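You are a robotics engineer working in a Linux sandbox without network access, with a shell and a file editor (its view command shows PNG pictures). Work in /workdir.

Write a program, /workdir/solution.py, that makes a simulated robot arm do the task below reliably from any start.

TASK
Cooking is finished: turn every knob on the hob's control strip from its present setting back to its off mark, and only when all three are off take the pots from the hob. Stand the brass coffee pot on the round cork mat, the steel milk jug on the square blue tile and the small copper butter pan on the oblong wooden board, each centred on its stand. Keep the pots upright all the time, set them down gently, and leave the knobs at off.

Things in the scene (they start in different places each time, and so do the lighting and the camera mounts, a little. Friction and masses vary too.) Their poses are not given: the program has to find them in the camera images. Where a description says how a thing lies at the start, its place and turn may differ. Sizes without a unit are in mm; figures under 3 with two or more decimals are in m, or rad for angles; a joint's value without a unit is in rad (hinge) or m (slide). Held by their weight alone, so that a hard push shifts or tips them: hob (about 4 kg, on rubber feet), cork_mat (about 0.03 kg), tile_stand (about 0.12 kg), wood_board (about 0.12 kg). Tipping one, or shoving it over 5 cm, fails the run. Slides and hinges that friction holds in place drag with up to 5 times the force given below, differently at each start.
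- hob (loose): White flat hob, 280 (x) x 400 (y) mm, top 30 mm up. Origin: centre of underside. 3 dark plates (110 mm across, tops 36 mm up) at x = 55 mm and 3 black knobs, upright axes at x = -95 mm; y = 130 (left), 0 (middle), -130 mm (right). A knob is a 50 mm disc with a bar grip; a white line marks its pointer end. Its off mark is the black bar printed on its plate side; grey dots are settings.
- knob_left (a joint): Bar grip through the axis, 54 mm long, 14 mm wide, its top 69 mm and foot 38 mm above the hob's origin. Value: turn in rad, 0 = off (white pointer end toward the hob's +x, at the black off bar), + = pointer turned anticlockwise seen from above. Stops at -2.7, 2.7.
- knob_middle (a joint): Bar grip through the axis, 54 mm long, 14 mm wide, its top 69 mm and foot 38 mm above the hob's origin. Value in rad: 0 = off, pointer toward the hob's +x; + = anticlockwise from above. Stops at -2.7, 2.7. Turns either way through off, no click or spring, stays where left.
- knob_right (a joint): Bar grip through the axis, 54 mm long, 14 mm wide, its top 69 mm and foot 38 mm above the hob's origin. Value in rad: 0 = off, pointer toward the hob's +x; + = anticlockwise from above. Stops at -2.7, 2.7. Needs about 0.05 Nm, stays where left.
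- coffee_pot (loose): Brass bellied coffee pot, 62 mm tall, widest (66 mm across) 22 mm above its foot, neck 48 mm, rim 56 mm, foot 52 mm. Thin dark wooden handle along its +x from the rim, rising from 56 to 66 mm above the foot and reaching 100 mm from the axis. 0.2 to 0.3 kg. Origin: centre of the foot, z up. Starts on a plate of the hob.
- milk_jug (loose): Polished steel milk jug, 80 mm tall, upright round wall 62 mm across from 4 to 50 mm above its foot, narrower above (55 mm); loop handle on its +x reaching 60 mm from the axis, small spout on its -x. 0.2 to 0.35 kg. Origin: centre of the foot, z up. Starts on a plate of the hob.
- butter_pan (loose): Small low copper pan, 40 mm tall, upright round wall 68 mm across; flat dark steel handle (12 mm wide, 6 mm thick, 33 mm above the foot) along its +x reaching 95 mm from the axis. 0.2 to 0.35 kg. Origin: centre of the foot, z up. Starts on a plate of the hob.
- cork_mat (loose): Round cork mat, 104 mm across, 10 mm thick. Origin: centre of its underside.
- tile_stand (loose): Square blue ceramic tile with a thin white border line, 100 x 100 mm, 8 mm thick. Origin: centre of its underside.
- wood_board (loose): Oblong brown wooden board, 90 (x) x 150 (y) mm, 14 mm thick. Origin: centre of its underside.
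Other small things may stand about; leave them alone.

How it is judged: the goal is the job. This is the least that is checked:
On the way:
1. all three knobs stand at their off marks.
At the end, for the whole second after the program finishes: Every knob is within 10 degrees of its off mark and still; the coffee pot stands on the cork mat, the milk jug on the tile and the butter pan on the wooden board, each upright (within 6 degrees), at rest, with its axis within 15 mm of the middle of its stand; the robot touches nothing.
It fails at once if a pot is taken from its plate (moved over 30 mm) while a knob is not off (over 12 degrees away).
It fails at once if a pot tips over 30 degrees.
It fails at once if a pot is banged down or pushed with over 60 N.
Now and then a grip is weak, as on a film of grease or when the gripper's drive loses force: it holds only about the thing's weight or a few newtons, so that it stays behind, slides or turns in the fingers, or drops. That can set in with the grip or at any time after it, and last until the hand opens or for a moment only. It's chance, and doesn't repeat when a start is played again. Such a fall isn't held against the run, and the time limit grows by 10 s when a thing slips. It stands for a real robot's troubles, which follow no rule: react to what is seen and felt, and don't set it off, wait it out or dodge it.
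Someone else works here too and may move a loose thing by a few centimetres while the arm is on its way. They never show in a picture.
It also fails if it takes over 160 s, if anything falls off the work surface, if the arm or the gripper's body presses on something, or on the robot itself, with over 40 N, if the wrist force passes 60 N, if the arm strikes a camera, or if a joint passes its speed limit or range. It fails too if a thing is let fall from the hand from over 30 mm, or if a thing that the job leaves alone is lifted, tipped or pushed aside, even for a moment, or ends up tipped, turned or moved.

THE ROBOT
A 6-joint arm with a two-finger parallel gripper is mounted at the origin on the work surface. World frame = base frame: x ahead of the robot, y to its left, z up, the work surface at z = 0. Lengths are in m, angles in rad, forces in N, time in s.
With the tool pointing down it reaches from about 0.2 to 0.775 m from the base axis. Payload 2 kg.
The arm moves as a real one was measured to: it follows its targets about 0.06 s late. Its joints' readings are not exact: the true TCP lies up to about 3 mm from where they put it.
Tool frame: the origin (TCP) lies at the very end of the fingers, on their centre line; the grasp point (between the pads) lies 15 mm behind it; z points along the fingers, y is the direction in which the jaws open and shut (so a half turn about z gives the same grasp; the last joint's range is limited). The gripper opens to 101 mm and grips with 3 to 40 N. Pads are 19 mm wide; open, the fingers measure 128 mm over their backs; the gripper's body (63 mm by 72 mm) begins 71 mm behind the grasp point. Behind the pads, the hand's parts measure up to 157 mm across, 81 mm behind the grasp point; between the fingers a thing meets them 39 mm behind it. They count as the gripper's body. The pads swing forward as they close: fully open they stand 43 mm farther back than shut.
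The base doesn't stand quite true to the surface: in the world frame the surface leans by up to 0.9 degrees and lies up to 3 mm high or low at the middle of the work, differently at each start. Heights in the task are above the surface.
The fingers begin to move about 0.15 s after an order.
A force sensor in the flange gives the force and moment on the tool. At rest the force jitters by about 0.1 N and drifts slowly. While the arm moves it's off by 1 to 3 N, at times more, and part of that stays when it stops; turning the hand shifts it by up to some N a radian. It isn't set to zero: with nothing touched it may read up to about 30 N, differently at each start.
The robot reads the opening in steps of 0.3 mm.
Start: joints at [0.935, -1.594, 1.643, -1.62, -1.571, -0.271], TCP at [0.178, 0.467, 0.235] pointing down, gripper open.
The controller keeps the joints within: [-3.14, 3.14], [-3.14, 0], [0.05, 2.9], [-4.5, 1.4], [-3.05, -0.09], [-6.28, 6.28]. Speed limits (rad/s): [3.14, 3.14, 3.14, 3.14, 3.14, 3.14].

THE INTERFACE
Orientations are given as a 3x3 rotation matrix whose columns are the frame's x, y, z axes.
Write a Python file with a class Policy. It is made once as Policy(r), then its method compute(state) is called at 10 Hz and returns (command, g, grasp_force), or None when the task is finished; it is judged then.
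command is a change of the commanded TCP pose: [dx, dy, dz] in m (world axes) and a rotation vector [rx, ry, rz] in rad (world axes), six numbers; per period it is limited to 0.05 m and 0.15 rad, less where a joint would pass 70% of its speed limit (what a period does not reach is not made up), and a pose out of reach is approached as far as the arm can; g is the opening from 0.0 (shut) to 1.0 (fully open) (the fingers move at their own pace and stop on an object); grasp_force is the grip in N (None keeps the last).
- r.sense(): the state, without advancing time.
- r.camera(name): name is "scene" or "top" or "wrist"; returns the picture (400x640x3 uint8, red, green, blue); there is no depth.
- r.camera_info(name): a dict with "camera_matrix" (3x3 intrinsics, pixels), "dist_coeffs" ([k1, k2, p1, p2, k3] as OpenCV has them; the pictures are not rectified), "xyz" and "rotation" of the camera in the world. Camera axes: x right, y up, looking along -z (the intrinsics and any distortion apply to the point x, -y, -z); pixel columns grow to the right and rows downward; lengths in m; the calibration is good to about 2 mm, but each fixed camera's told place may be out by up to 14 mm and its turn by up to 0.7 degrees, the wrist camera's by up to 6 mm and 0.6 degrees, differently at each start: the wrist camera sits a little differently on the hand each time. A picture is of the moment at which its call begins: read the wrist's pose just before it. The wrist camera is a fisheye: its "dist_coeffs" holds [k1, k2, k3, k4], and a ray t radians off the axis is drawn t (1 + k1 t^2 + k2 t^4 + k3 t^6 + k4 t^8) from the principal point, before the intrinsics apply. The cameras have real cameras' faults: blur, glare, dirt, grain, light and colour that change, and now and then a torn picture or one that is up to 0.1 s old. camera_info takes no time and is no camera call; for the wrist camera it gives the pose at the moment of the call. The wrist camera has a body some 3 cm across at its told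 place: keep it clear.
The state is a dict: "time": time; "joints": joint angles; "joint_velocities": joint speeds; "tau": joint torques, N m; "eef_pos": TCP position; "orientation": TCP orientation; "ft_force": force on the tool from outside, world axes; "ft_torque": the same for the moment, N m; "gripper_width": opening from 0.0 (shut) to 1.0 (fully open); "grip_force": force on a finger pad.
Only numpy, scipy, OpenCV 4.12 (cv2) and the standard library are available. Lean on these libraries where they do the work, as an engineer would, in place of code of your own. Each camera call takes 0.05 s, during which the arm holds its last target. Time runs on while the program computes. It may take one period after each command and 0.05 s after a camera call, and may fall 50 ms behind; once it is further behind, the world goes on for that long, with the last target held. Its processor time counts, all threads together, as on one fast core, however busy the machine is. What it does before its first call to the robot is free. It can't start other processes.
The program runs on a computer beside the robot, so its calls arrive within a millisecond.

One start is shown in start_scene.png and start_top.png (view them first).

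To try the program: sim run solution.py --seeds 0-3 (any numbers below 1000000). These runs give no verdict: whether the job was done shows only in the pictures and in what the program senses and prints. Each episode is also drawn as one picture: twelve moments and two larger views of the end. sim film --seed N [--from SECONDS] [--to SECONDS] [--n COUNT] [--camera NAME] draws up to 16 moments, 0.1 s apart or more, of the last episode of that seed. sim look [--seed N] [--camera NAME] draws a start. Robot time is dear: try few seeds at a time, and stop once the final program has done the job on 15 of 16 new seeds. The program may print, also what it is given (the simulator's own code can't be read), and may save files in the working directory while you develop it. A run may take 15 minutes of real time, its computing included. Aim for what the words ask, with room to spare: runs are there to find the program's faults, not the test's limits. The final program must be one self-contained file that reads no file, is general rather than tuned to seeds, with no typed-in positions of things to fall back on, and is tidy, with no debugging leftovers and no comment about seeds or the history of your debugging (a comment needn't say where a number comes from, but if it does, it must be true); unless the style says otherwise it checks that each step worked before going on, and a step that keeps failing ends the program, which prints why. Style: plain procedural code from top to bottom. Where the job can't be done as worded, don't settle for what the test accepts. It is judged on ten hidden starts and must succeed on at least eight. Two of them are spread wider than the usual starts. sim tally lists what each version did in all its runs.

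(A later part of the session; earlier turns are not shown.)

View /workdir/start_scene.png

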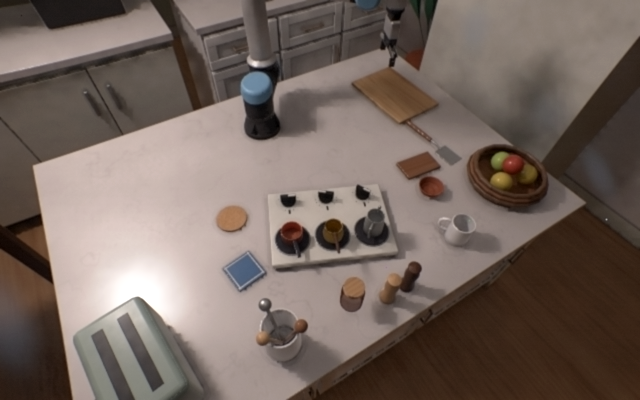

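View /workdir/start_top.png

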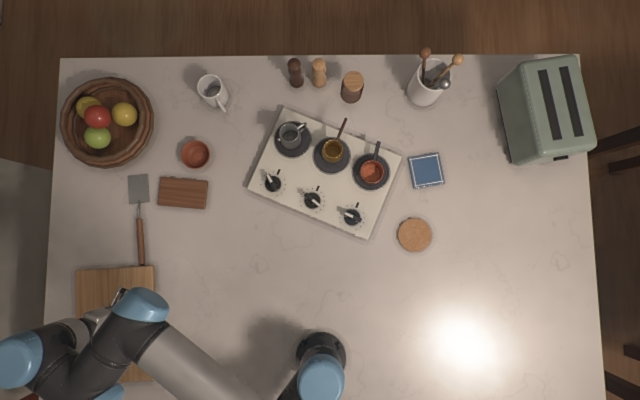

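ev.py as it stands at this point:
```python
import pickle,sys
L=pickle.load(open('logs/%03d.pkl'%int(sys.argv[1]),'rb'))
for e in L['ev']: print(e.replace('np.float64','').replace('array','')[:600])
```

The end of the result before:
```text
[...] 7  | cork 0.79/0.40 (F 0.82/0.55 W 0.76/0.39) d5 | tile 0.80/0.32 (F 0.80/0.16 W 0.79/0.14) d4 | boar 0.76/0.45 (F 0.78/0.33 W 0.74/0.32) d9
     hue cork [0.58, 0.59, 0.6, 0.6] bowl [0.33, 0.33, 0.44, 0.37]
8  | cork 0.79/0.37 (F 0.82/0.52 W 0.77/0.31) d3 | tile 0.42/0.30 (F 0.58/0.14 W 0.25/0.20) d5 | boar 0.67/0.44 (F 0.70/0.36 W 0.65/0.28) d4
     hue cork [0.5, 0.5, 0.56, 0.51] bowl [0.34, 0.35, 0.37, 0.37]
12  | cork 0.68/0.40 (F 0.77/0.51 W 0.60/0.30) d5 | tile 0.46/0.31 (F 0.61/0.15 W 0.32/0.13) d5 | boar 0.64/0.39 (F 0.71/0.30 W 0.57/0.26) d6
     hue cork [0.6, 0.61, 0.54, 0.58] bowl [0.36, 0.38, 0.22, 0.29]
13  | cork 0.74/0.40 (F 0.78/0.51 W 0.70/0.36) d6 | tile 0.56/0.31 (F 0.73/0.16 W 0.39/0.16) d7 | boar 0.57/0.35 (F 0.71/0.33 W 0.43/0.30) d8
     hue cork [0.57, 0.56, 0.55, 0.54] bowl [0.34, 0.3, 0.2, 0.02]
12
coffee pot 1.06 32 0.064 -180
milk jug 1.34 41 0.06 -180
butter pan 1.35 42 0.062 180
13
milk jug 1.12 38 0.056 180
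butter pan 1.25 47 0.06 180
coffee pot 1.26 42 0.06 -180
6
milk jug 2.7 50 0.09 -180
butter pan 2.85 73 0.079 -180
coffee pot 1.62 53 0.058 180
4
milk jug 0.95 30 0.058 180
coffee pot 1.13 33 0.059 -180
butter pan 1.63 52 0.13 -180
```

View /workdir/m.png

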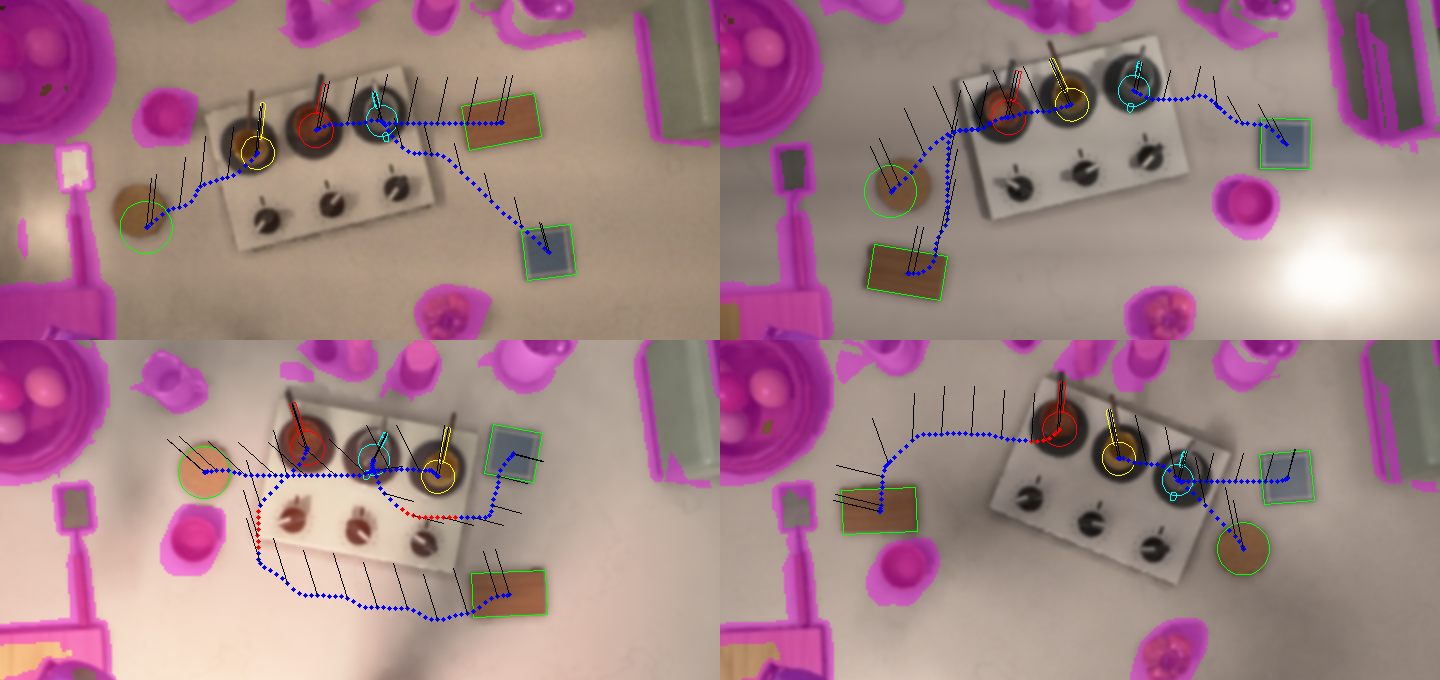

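```bash
cd /workdir; python3 ev.py 12 | grep spot_pot | cut -c1-70 | awk '{printf "%s; ",$0}'; echo; sim run solution.py --seeds 400-407 | grep -v drawn
```

```text
  17.9 spot_pot ['coffee pot', 0.036] (0.5683261442635186, ([0.5542, 0;   18.0 spot_pot ['milk jug', 0.036] (0.5542104663491397, ([ 0.6186, -0;   18.2 spot_pot ['butter pan', 0.036] (0.6263961185149604, ([0.5989, 0;   46.7 spot_pot ['coffee pot', 0.05] (0.584073077550175, ([ 0.5542,  0;   46.8 spot_pot ['butter pan', 0.05] (0.26364068669586893, ([ 0.5984, ;   47.6 spot_pot ['coffee pot', 0.05] (0.5979312401478153, ([ 0.5542,  ;   57.4 spot_pot ['coffee pot', 0.04] (0.6191643839703362, ([ 0.4053,  ;   59.9 spot_pot ['butter pan', 0.05] (0.6185904680296506, ([ 0.5989,  ;   59.9 spot_pot ['milk jug', 0.05] (0.3748283056148859, ([ 0.6186, -0.;   60.8 spot_pot ['butter pan', 0.05] (0.5707283485633999, ([ 0.5989,  ;   77.6 spot_pot ['butter pan', 0.04] (0.5520286170321999, ([ 0.6144, -;   79.5 spot_pot ['milk jug', 0.05] (0.5557435897645254, ([ 0.6186, -0.;   80.3 spot_pot ['milk jug', 0.05] (0.550517895699345, ([ 0.6186, -0.0;   91.7 spot_pot ['milk jug', 0.04] (0.5304242128415065, ([ 0.3504, -0.;   93.5 spot_pot ['butter pan', 0.04] (0.5756823098497893, ([ 0.6141, -;   96.7 spot_pot ['coffee pot', 0.04] (0.610906308488497, ([ 0.4047,  0; 
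seed 400: ran (91.42 s, 5.58 s of it while the program computed)
  peaks (forces smoothed over 0.04 s; joint_speed as a share of its limit): {'wrist_N': 13.46, 'joint_speed': 0.5}
  printed:
    The knobs are off: -0.9, -0.4, 0.3 degrees.
    The butter pan stands 1.6 mm from the middle of the board.
    The milk jug stands 1.2 mm from the middle of the tile.
    The coffee pot stands 0.8 mm from the middle of the cork mat.
    The butter pan stands 1.5 mm from the middle of the board.
    The milk jug stands 1.2 mm from the middle of the tile.
    The knobs are off: -0.7, -0.1, 0.2 degrees.
    Done: the knobs are off and each pot is on its stand.
seed 401: ran (103.83 s, 5.98 s of it while the program computed)
  peaks (forces smoothed over 0.04 s; joint_speed as a share of its limit): {'wrist_N': 18.29, 'joint_speed': 0.52}; upsets: ['cork_mat was moved 19 mm at 50.9 s']
  printed:
    The knobs are off: -0.1, -1.2, 0.9 degrees.
    The coffee pot stands 1.0 mm from the middle of the cork mat.
    The butter pan stands 0.8 mm from the middle of the board.
    The milk jug stands 0.2 mm from the middle of the tile.
    The coffee pot stands 0.5 mm from the middle of the cork mat.
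    The butter pan stands 0.3 mm from the middle of the board.
    The knobs are off: -0.1, -1.2, 1.2 degrees.
    Done: the knobs are off and each pot is on its stand.
seed 402: ran (108.62 s, 6.37 s of it while the program computed)
  peaks (forces smoothed over 0.04 s; joint_speed as a share of its limit): {'wrist_N': 12.79, 'joint_speed': 0.51}; upsets: ['cork_mat was moved 20 mm at 1.6 s']
  printed:
    The knobs are off: 0.3, -1.8, 1.6 degrees.
    The grip on the milk jug gave way.
    Looking for the milk jug again.
    The milk jug stands 1.0 mm from the middle of the tile.
    The butter pan stands 0.4 mm from the middle of the board.
    The coffee pot stands 1.4 mm from the middle of the cork mat.
    The milk jug stands 0.8 mm from the middle of the tile.
    The butter pan stands 0.4 mm from the middle of the board.
    The knobs are off: 0.3, -1.0, 1.5 degrees.
    Done: the knobs are off and each pot is on its stand.
seed 403: ran (101.99 s, 5.69 s of it while the program computed)
  peaks (forces smoothed over 0.04 s; joint_speed as a share of its limit): {'wrist_N': 11.11, 'joint_speed': 0.48}; upsets: ['cork_mat was moved 28 mm at 19.3 s']
  printed:
    The knobs are off: -0.4, -0.5, 1.8 degrees.
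    The butter pan stands 1.0 mm from the middle of the board.
    The milk jug stands 1.5 mm from the middle of the tile.
    The coffee pot stands 0.8 mm from the middle of the cork mat.
    The milk jug stands 1.8 mm from the middle of the tile.
    The butter pan stands 0.3 mm from the middle of the board.
    The knobs are off: -0.2, -0.1, 1.6 degrees.
    Done: the knobs are off and each pot is on its stand.
seed 404: ran (90.74 s, 5.34 s of it while the program computed)
  peaks (forces smoothed over 0.04 s; joint_speed as a share of its limit): {'wrist_N': 18.97, 'joint_speed': 0.54}; upsets: ['cork_mat was moved 27 mm at 34.2 s']
  printed:
    The knobs are off: 0.2, -0.5, 1.4 degrees.
    The butter pan stands 1.4 mm from the middle of the board.
    The coffee pot stands 1.2 mm from the middle of the cork mat.
    The milk jug stands 1.4 mm from the middle of the tile.
    The butter pan stands 1.3 mm from the middle of the board.
    The coffee pot stands 1.1 mm from the middle of the cork mat.
    The knobs are off: 0.3, 0.0, 1.5 degrees.
    Done: the knobs are off and each pot is on its stand.
seed 405: ran (105.54 s, 6.29 s of it while the program computed)
  peaks (forces smoothed over 0.04 s; joint_speed as a share of its limit): {'wrist_N': 15.49, 'joint_speed': 0.49}
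  printed:
    The knobs are off: -1.4, -0.6, 0.6 degrees.
    The butter pan stands 7.0 mm from the middle of the board.
    The grip on the milk jug gave way.
    Looking for the milk jug again.
    The milk jug stands 0.4 mm from the middle of the tile.
    The coffee pot stands 1.1 mm from the middle of the cork mat.
    The butter pan stands 8.0 mm from the middle of the board.
    The milk jug stands 1.6 mm from the middle of the tile.
    The knobs are off: -1.2, -0.5, 0.7 degrees.
    Done: the knobs are off and each pot is on its stand.
seed 406: ran (104.26 s, 5.41 s of it while the program computed)
  peaks (forces smoothed over 0.04 s; joint_speed as a share of its limit): {'wrist_N': 21.28, 'joint_speed': 0.49}
  printed:
    The knobs are off: -1.4, -0.3, 0.2 degrees.
    The butter pan stands 0.6 mm from the middle of the board.
    The coffee pot stands 0.9 mm from the middle of the cork mat.
    The milk jug stands 1.5 mm from the middle of the tile.
    The coffee pot stands 0.2 mm from the middle of the cork mat.
    The butter pan stands 0.9 mm from the middle of the board.
    The knobs are off: -1.4, -0.3, 0.4 degrees.
    Done: the knobs are off and each pot is on its stand.
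seed 407: ran (89.83 s, 5.12 s of it while the program computed)
  peaks (forces smoothed over 0.04 s; joint_speed as a share of its limit): {'wrist_N': 15.5, 'joint_speed': 0.5}
  printed:
    The knobs are off: 0.2, -0.1, 0.8 degrees.
    The butter pan stands 1.7 mm from the middle of the board.
    The milk jug stands 0.3 mm from the middle of the tile.
    The coffee pot stands 0.6 mm from the middle of the cork mat.
    The milk jug stands 0.4 mm from the middle of the tile.
    The butter pan stands 2.5 mm from the middle of the board.
    The knobs are off: -0.0, -0.2, 1.0 degrees.
    Done: the knobs are off and each pot is on its stand.
8 run
```

```bash
cd /workdir; sim film --seed 405 --from 44 --to 62 --n 16 --camera wrist; sim run solution.py --seeds 408-415 | grep -v drawn
```

```text
picture: /workdir/pics/part_0_405.png
seed 408: ran (91.67 s, 5.07 s of it while the program computed)
  peaks (forces smoothed over 0.04 s; joint_speed as a share of its limit): {'wrist_N': 16.22, 'joint_speed': 0.53}; upsets: ['cork_mat was moved 26 mm at 35.0 s']
  printed:
    The knobs are off: -1.2, 0.1, -0.1 degrees.
    The butter pan stands 1.0 mm from the middle of the board.
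    The milk jug stands 0.8 mm from the middle of the tile.
    The coffee pot stands 0.7 mm from the middle of the cork mat.
    The milk jug stands 0.9 mm from the middle of the tile.
    The butter pan stands 1.5 mm from the middle of the board.
    The knobs are off: -1.2, 0.2, -0.5 degrees.
    Done: the knobs are off and each pot is on its stand.
seed 409: ran (99.87 s, 5.22 s of it while the program computed)
  peaks (forces smoothed over 0.04 s; joint_speed as a share of its limit): {'wrist_N': 11.06, 'joint_speed': 0.54}
  printed:
    The knobs are off: 0.7, 2.0, 1.2 degrees.
    The butter pan stands 0.8 mm from the middle of the board.
    The coffee pot stands 2.0 mm from the middle of the cork mat.
    The milk jug stands 1.5 mm from the middle of the tile.
    The butter pan stands 1.6 mm from the middle of the board.
    The coffee pot stands 2.2 mm from the middle of the cork mat.
    The knobs are off: 0.7, 1.4, 1.7 degrees.
    Done: the knobs are off and each pot is on its stand.
seed 410: ran (91.41 s, 5.16 s of it while the program computed)
  peaks (forces smoothed over 0.04 s; joint_speed as a share of its limit): {'wrist_N': 12.75, 'joint_speed': 0.47}
  printed:
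    The knobs are off: -0.8, 0.6, 0.8 degrees.
    The coffee pot stands 0.7 mm from the middle of the cork mat.
    The butter pan stands 1.1 mm from the middle of the board.
    The milk jug stands 0.9 mm from the middle of the tile.
    The coffee pot stands 1.4 mm from the middle of the cork mat.
    The butter pan stands 1.9 mm from the middle of the board.
    The knobs are off: -1.1, 0.6, 0.9 degrees.
    Done: the knobs are off and each pot is on its stand.
seed 411: ran (99.69 s, 5.09 s of it while the program computed)
  peaks (forces smoothed over 0.04 s; joint_speed as a share of its limit): {'wrist_N': 9.94, 'joint_speed': 0.54}; upsets: ['cork_mat was moved 29 mm at 50.4 s']
  printed:
    The knobs are off: -0.4, 1.2, 0.7 degrees.
    The butter pan stands 0.4 mm from the middle of the board.
    The coffee pot stands 1.2 mm from the middle of the cork mat.
    The milk jug stands 1.4 mm from the middle of the tile.
    The coffee pot stands 1.7 mm from the middle of the cork mat.
    The butter pan stands 1.4 mm from the middle of the board.
    The knobs are off: -0.4, 1.1, 0.7 degrees.
    Done: the knobs are off and each pot is on its stand.
seed 412: ran (99.78 s, 5.93 s of it while the program computed)
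  peaks (forces smoothed over 0.04 s; joint_speed as a share of its limit): {'wrist_N': 11.51, 'joint_speed': 0.5}
  printed:
    The knobs are off: 1.6, -0.1, 0.0 degrees.
    The milk jug stands 0.3 mm from the middle of the tile.
    The butter pan stands 1.5 mm from the middle of the board.
    The coffee pot stands 0.9 mm from the middle of the cork mat.
    The milk jug stands 0.6 mm from the middle of the tile.
    The butter pan stands 1.6 mm from the middle of the board.
    The knobs are off: 1.6, -0.1, 0.1 degrees.
    Done: the knobs are off and each pot is on its stand.
seed 413: ran (103.61 s, 5.56 s of it while the program computed)
  peaks (forces smoothed over 0.04 s; joint_speed as a share of its limit): {'wrist_N': 9.81, 'joint_speed': 0.48}; upsets: ['cork_mat was moved 29 mm at 53.6 s']
  printed:
    The knobs are off: -0.0, -0.1, 0.1 degrees.
    The butter pan stands 0.7 mm from the middle of the board.
    The milk jug stands 0.6 mm from the middle of the tile.
    The coffee pot stands 0.7 mm from the middle of the cork mat.
    The butter pan stands 0.3 mm from the middle of the board.
    The milk jug stands 0.2 mm from the middle of the tile.
    The knobs are off: 0.1, -0.2, 0.0 degrees.
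    Done: the knobs are off and each pot is on its stand.
seed 414: ran (100.75 s, 5.6 s of it while the program computed)
  peaks (forces smoothed over 0.04 s; joint_speed as a share of its limit): {'wrist_N': 13.26, 'joint_speed': 0.47}
  printed:
    The knobs are off: 0.7, 3.1, 1.1 degrees.
    The butter pan stands 1.6 mm from the middle of the board.
    The coffee pot stands 0.9 mm from the middle of the cork mat.
    The milk jug stands 1.5 mm from the middle of the tile.
    The coffee pot stands 1.3 mm from the middle of the cork mat.
    The butter pan stands 1.3 mm from the middle of the board.
    The knobs are off: 1.0, 3.4, 1.0 degrees.
    Done: the knobs are off and each pot is on its stand.
seed 415: ran (99.54 s, 5.84 s of it while the program computed)
  peaks (forces smoothed over 0.04 s; joint_speed as a share of its limit): {'wrist_N': 9.16, 'joint_speed': 0.49}
  printed:
    The knobs are off: -0.6, -0.4, -0.5 degrees.
    The butter pan stands 1.4 mm from the middle of the board.
    The milk jug stands 0.8 mm from the middle of the tile.
    The coffee pot stands 1.3 mm from the middle of the cork mat.
    The milk jug stands 0.9 mm from the middle of the tile.
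    The butter pan stands 1.8 mm from the middle of the board.
    The knobs are off: -0.6, -0.3, -0.3 degrees.
    Done: the knobs are off and each pot is on its stand.
8 run
```

```bash
cd /workdir; python3 - <<'E'
import cv2,numpy as np,glob
F=[cv2.imread(glob.glob('pics/film_*_%d.png'%s)[0]) for s in range(400,416)]
I=[f[675+40:675+330,680:1140] for f in F]
cv2.imwrite('m.png',np.vstack([np.hstack(I[i:i+4]) for i in range(0,16,4)]))
E
sim tally; awk 'length>120{print FNR}' solution.py; grep -n -i -E "seed|debug|pickle|open\(" solution.py; grep -n "#" solution.py | grep -v -- "-----"
```

View /workdir/m.png

View /workdir/pics/part_0_405.png

```text
version 1, probe.py: 1 runs, on seeds 1; peak wrist force 3 N, highest fall 0 mm, largest shift of a thing to be left alone 0 mm
version 2, probe2.py: 3 runs, on seeds 11,32,39; peak wrist force 24 N, highest fall 0 mm, largest shift of a thing to be left alone 0 mm
version 3, dev.py: 1 runs, on seeds 1; peak wrist force 11 N, highest fall 0 mm, largest shift of a thing to be left alone 0 mm
version 4, dev.py: 3 runs, on seeds 14,30,36; peak wrist force 16 N, highest fall 0 mm, largest shift of a thing to be left alone 0 mm
version 5, dev.py: 5 runs, on seeds 100-104; peak wrist force 25 N, highest fall 0 mm, largest shift of a thing to be left alone 0 mm
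version 6, inj1.py: 1 runs, on seeds 100; peak wrist force 14 N, highest fall 17 mm, largest shift of a thing to be left alone 0 mm
version 7, inj2.py: 1 runs, on seeds 103; peak wrist force 14 N, highest fall 9 mm, largest shift of a thing to be left alone 0 mm
version 8, inj1.py: 1 runs, on seeds 104; peak wrist force 15 N, highest fall 8 mm, largest shift of a thing to be left alone 0 mm
version 9, solution.py: 8 runs, on seeds 200-207; peak wrist force 22 N, highest fall 0 mm, largest shift of a thing to be left alone 0 mm
version 10, solution.py: 8 runs, on seeds 300-307; peak wrist force 31 N, highest fall 0 mm, largest shift of a thing to be left alone 415 mm
version 11, dev.py: 2 runs, on seeds 305-306; peak wrist force 11 N, highest fall 0 mm, largest shift of a thing to be left alone 0 mm
version 12, solution.py as it stands: 16 runs, on seeds 400-415; peak wrist force 21 N, highest fall 0 mm, largest shift of a thing to be left alone 0 mm
21:# A part is a set of points whose convex hull gives one outline.
69:    "board": stand_model(box(-0.044, 0.044, 0.074, [0, 0.014]), [], warmth=1, period=180),  # rounded edges
85:PAD_SWING = ([0, 0.030, 0.061, 0.068, 0.086, 0.101],  # opening -> fingertips' distance behind the TCP
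87:CAMERA_OFFSET = np.array([0.100, 0.015])  # wrist camera from the TCP, seen from above at yaw 0
88:YAW_LIMIT = 4.9       # keeps the last joint inside its range
89:TRAVEL_Z = 0.16       # TCP height that clears the hob and the pots
90:CLUTTER_Z = 0.14      # height assumed for things that are not part of the job
91:CARRY_GAP = 0.022     # room kept under a carried pot
95:POT_SEEN, STAND_SEEN = 0.35, 0.22  # share of an outline that must show
98:CELL = 0.004          # maps of the arm's working area, seen from above
164:    if name == "wrist":  # the hand's body and open fingers are always in the picture
402:        if view.name == "wrist":  # the fisheye's rim shows little
415:        if name == "cork mat":  # cork is tan; earthenware of the same size is redder
452:    tints = []  # the last fit goes by colour, in which wood grain and shadows hardly show
496:    for name, pose in scene.stands.items():  # it may have lain a little elsewhere when the picture was taken
504:        shaded &= ~footprint(np.vstack([points, behind]), 0.035 if part is HOB_SLAB else 0.020)  # with its shadow
513:            if stats[k, 2:4].max() * CELL < 0.2:  # a white cup shows only part of its outline
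522:    for name, pose in scene.stands.items():  # a close neighbour's blur spills onto the stand
525:    return clutter & (stats[labels, cv2.CC_STAT_AREA] >= 60)  # smaller specks are bits of shadow
557:    waiting = np.zeros(height.shape, bool)  # room that the other pots will need
703:    if settle:  # make up for whatever the controller cut short
731:        if threshold < push < 2 * threshold:  # a real contact is still there at rest
849:        rest = force(bot) @ rot_z(bot.pose[3])  # the sensor's offset turns with the hand
934:    for above_rim in (0.03, -0.025):  # the open fingers end 43 mm above the TCP
995:    return any(seen_shift(bot, hold) < 5 for _ in range(2))  # one bad picture is no slip
```

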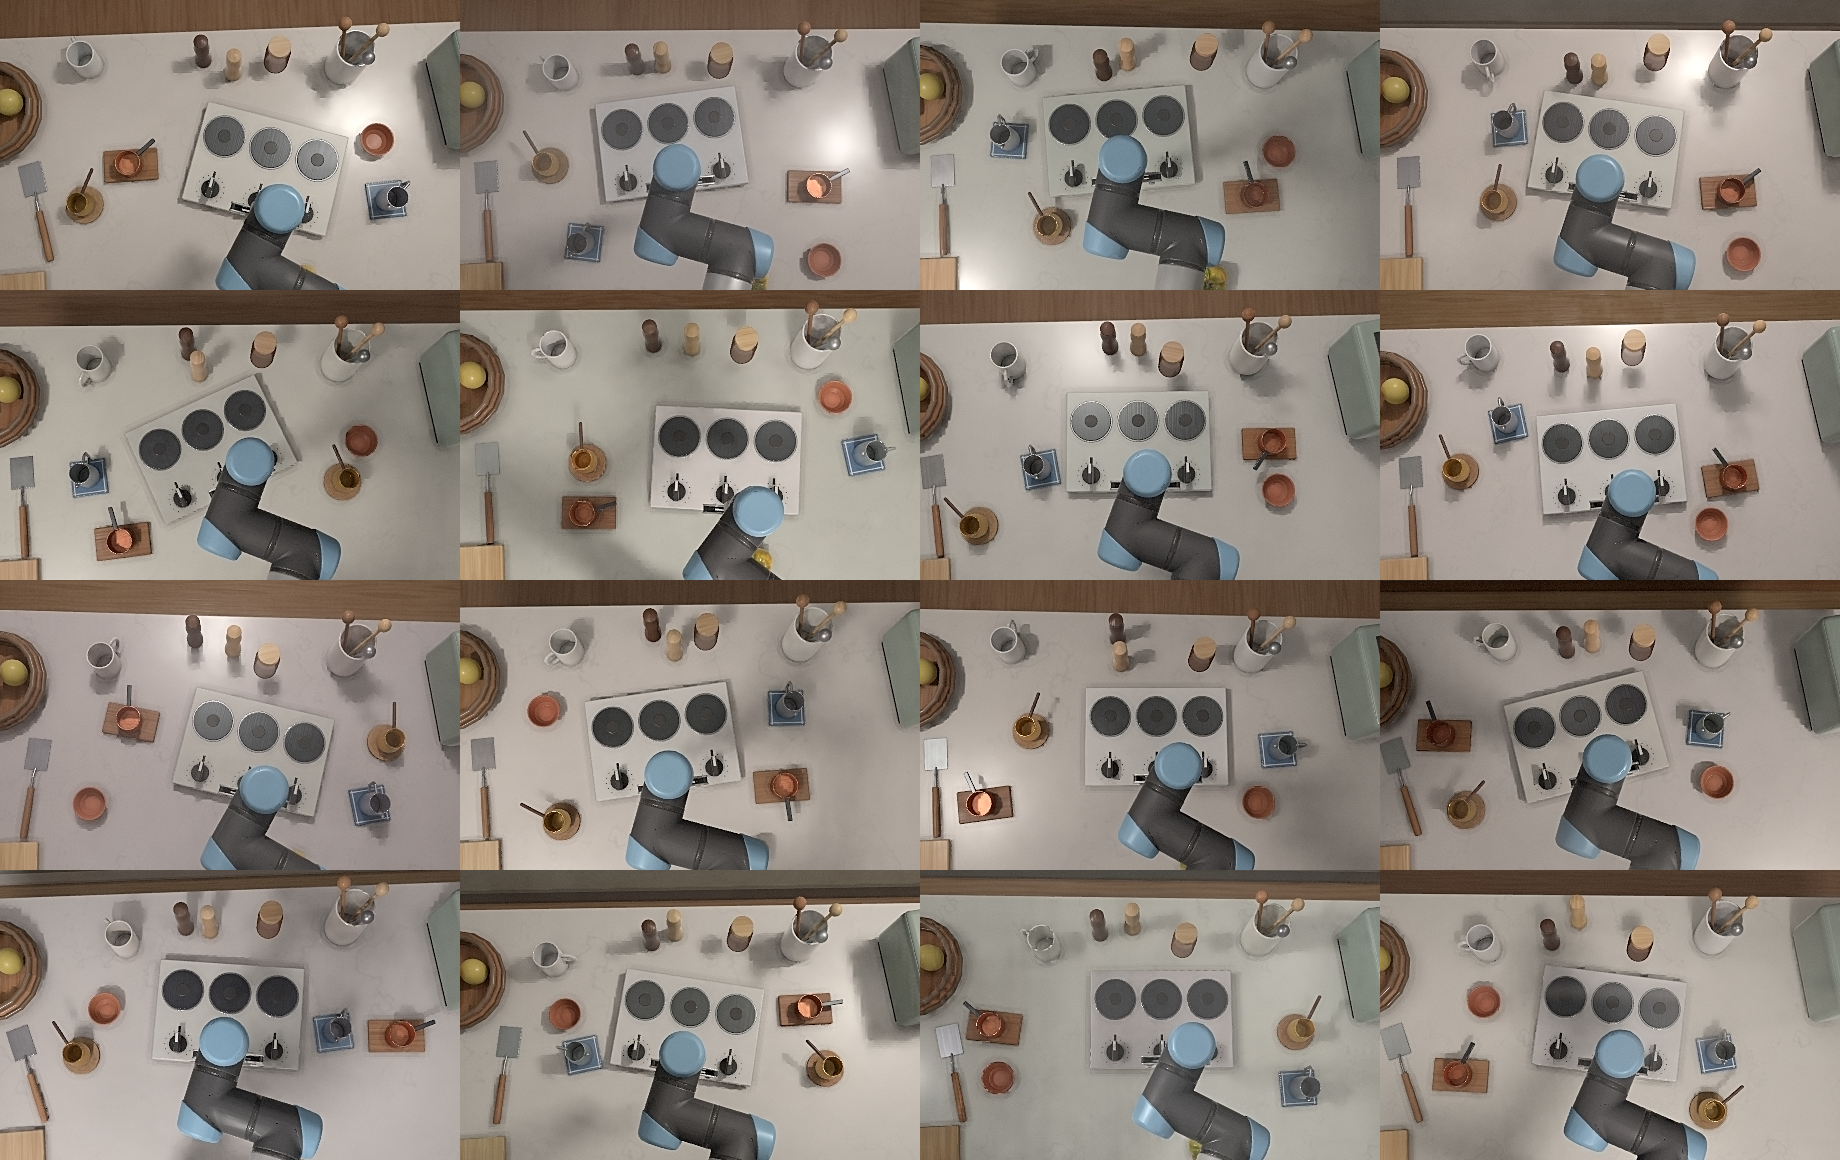

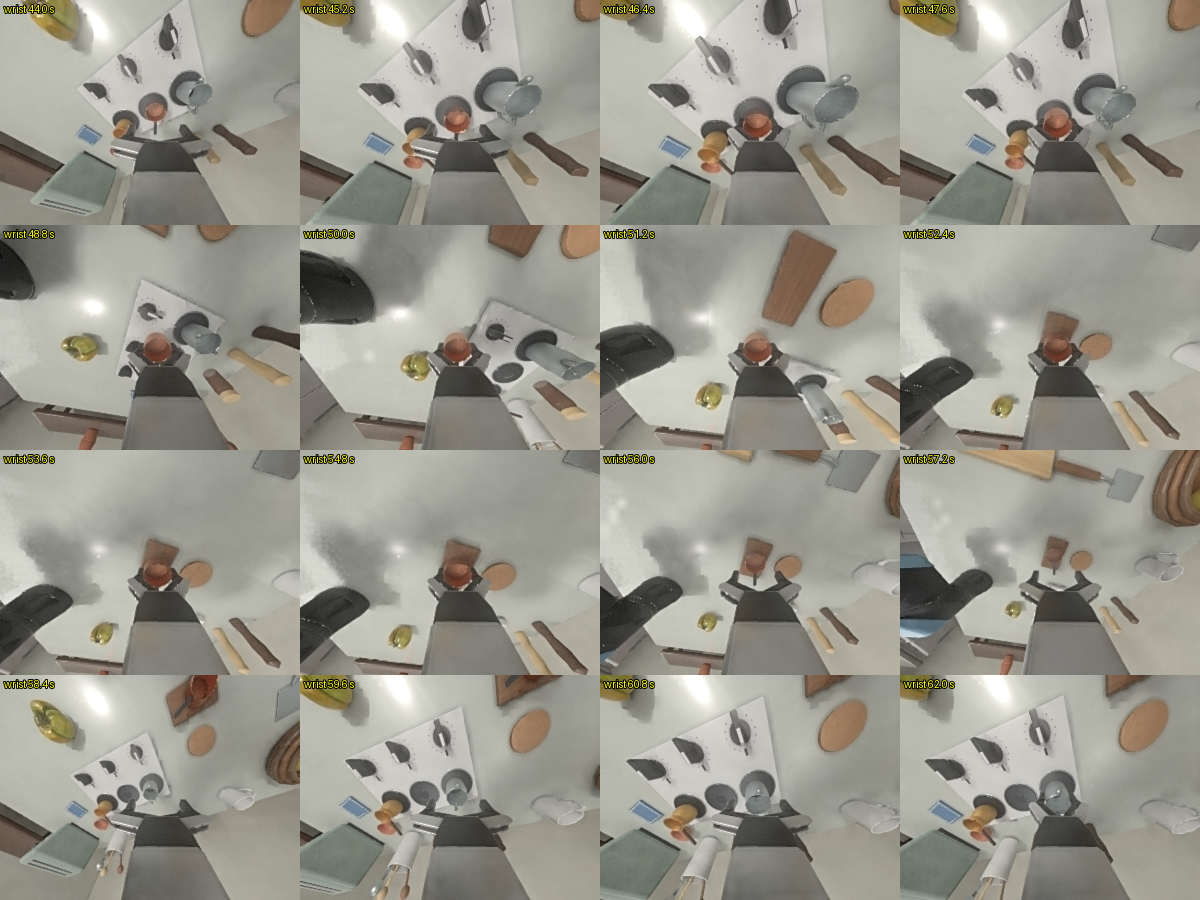

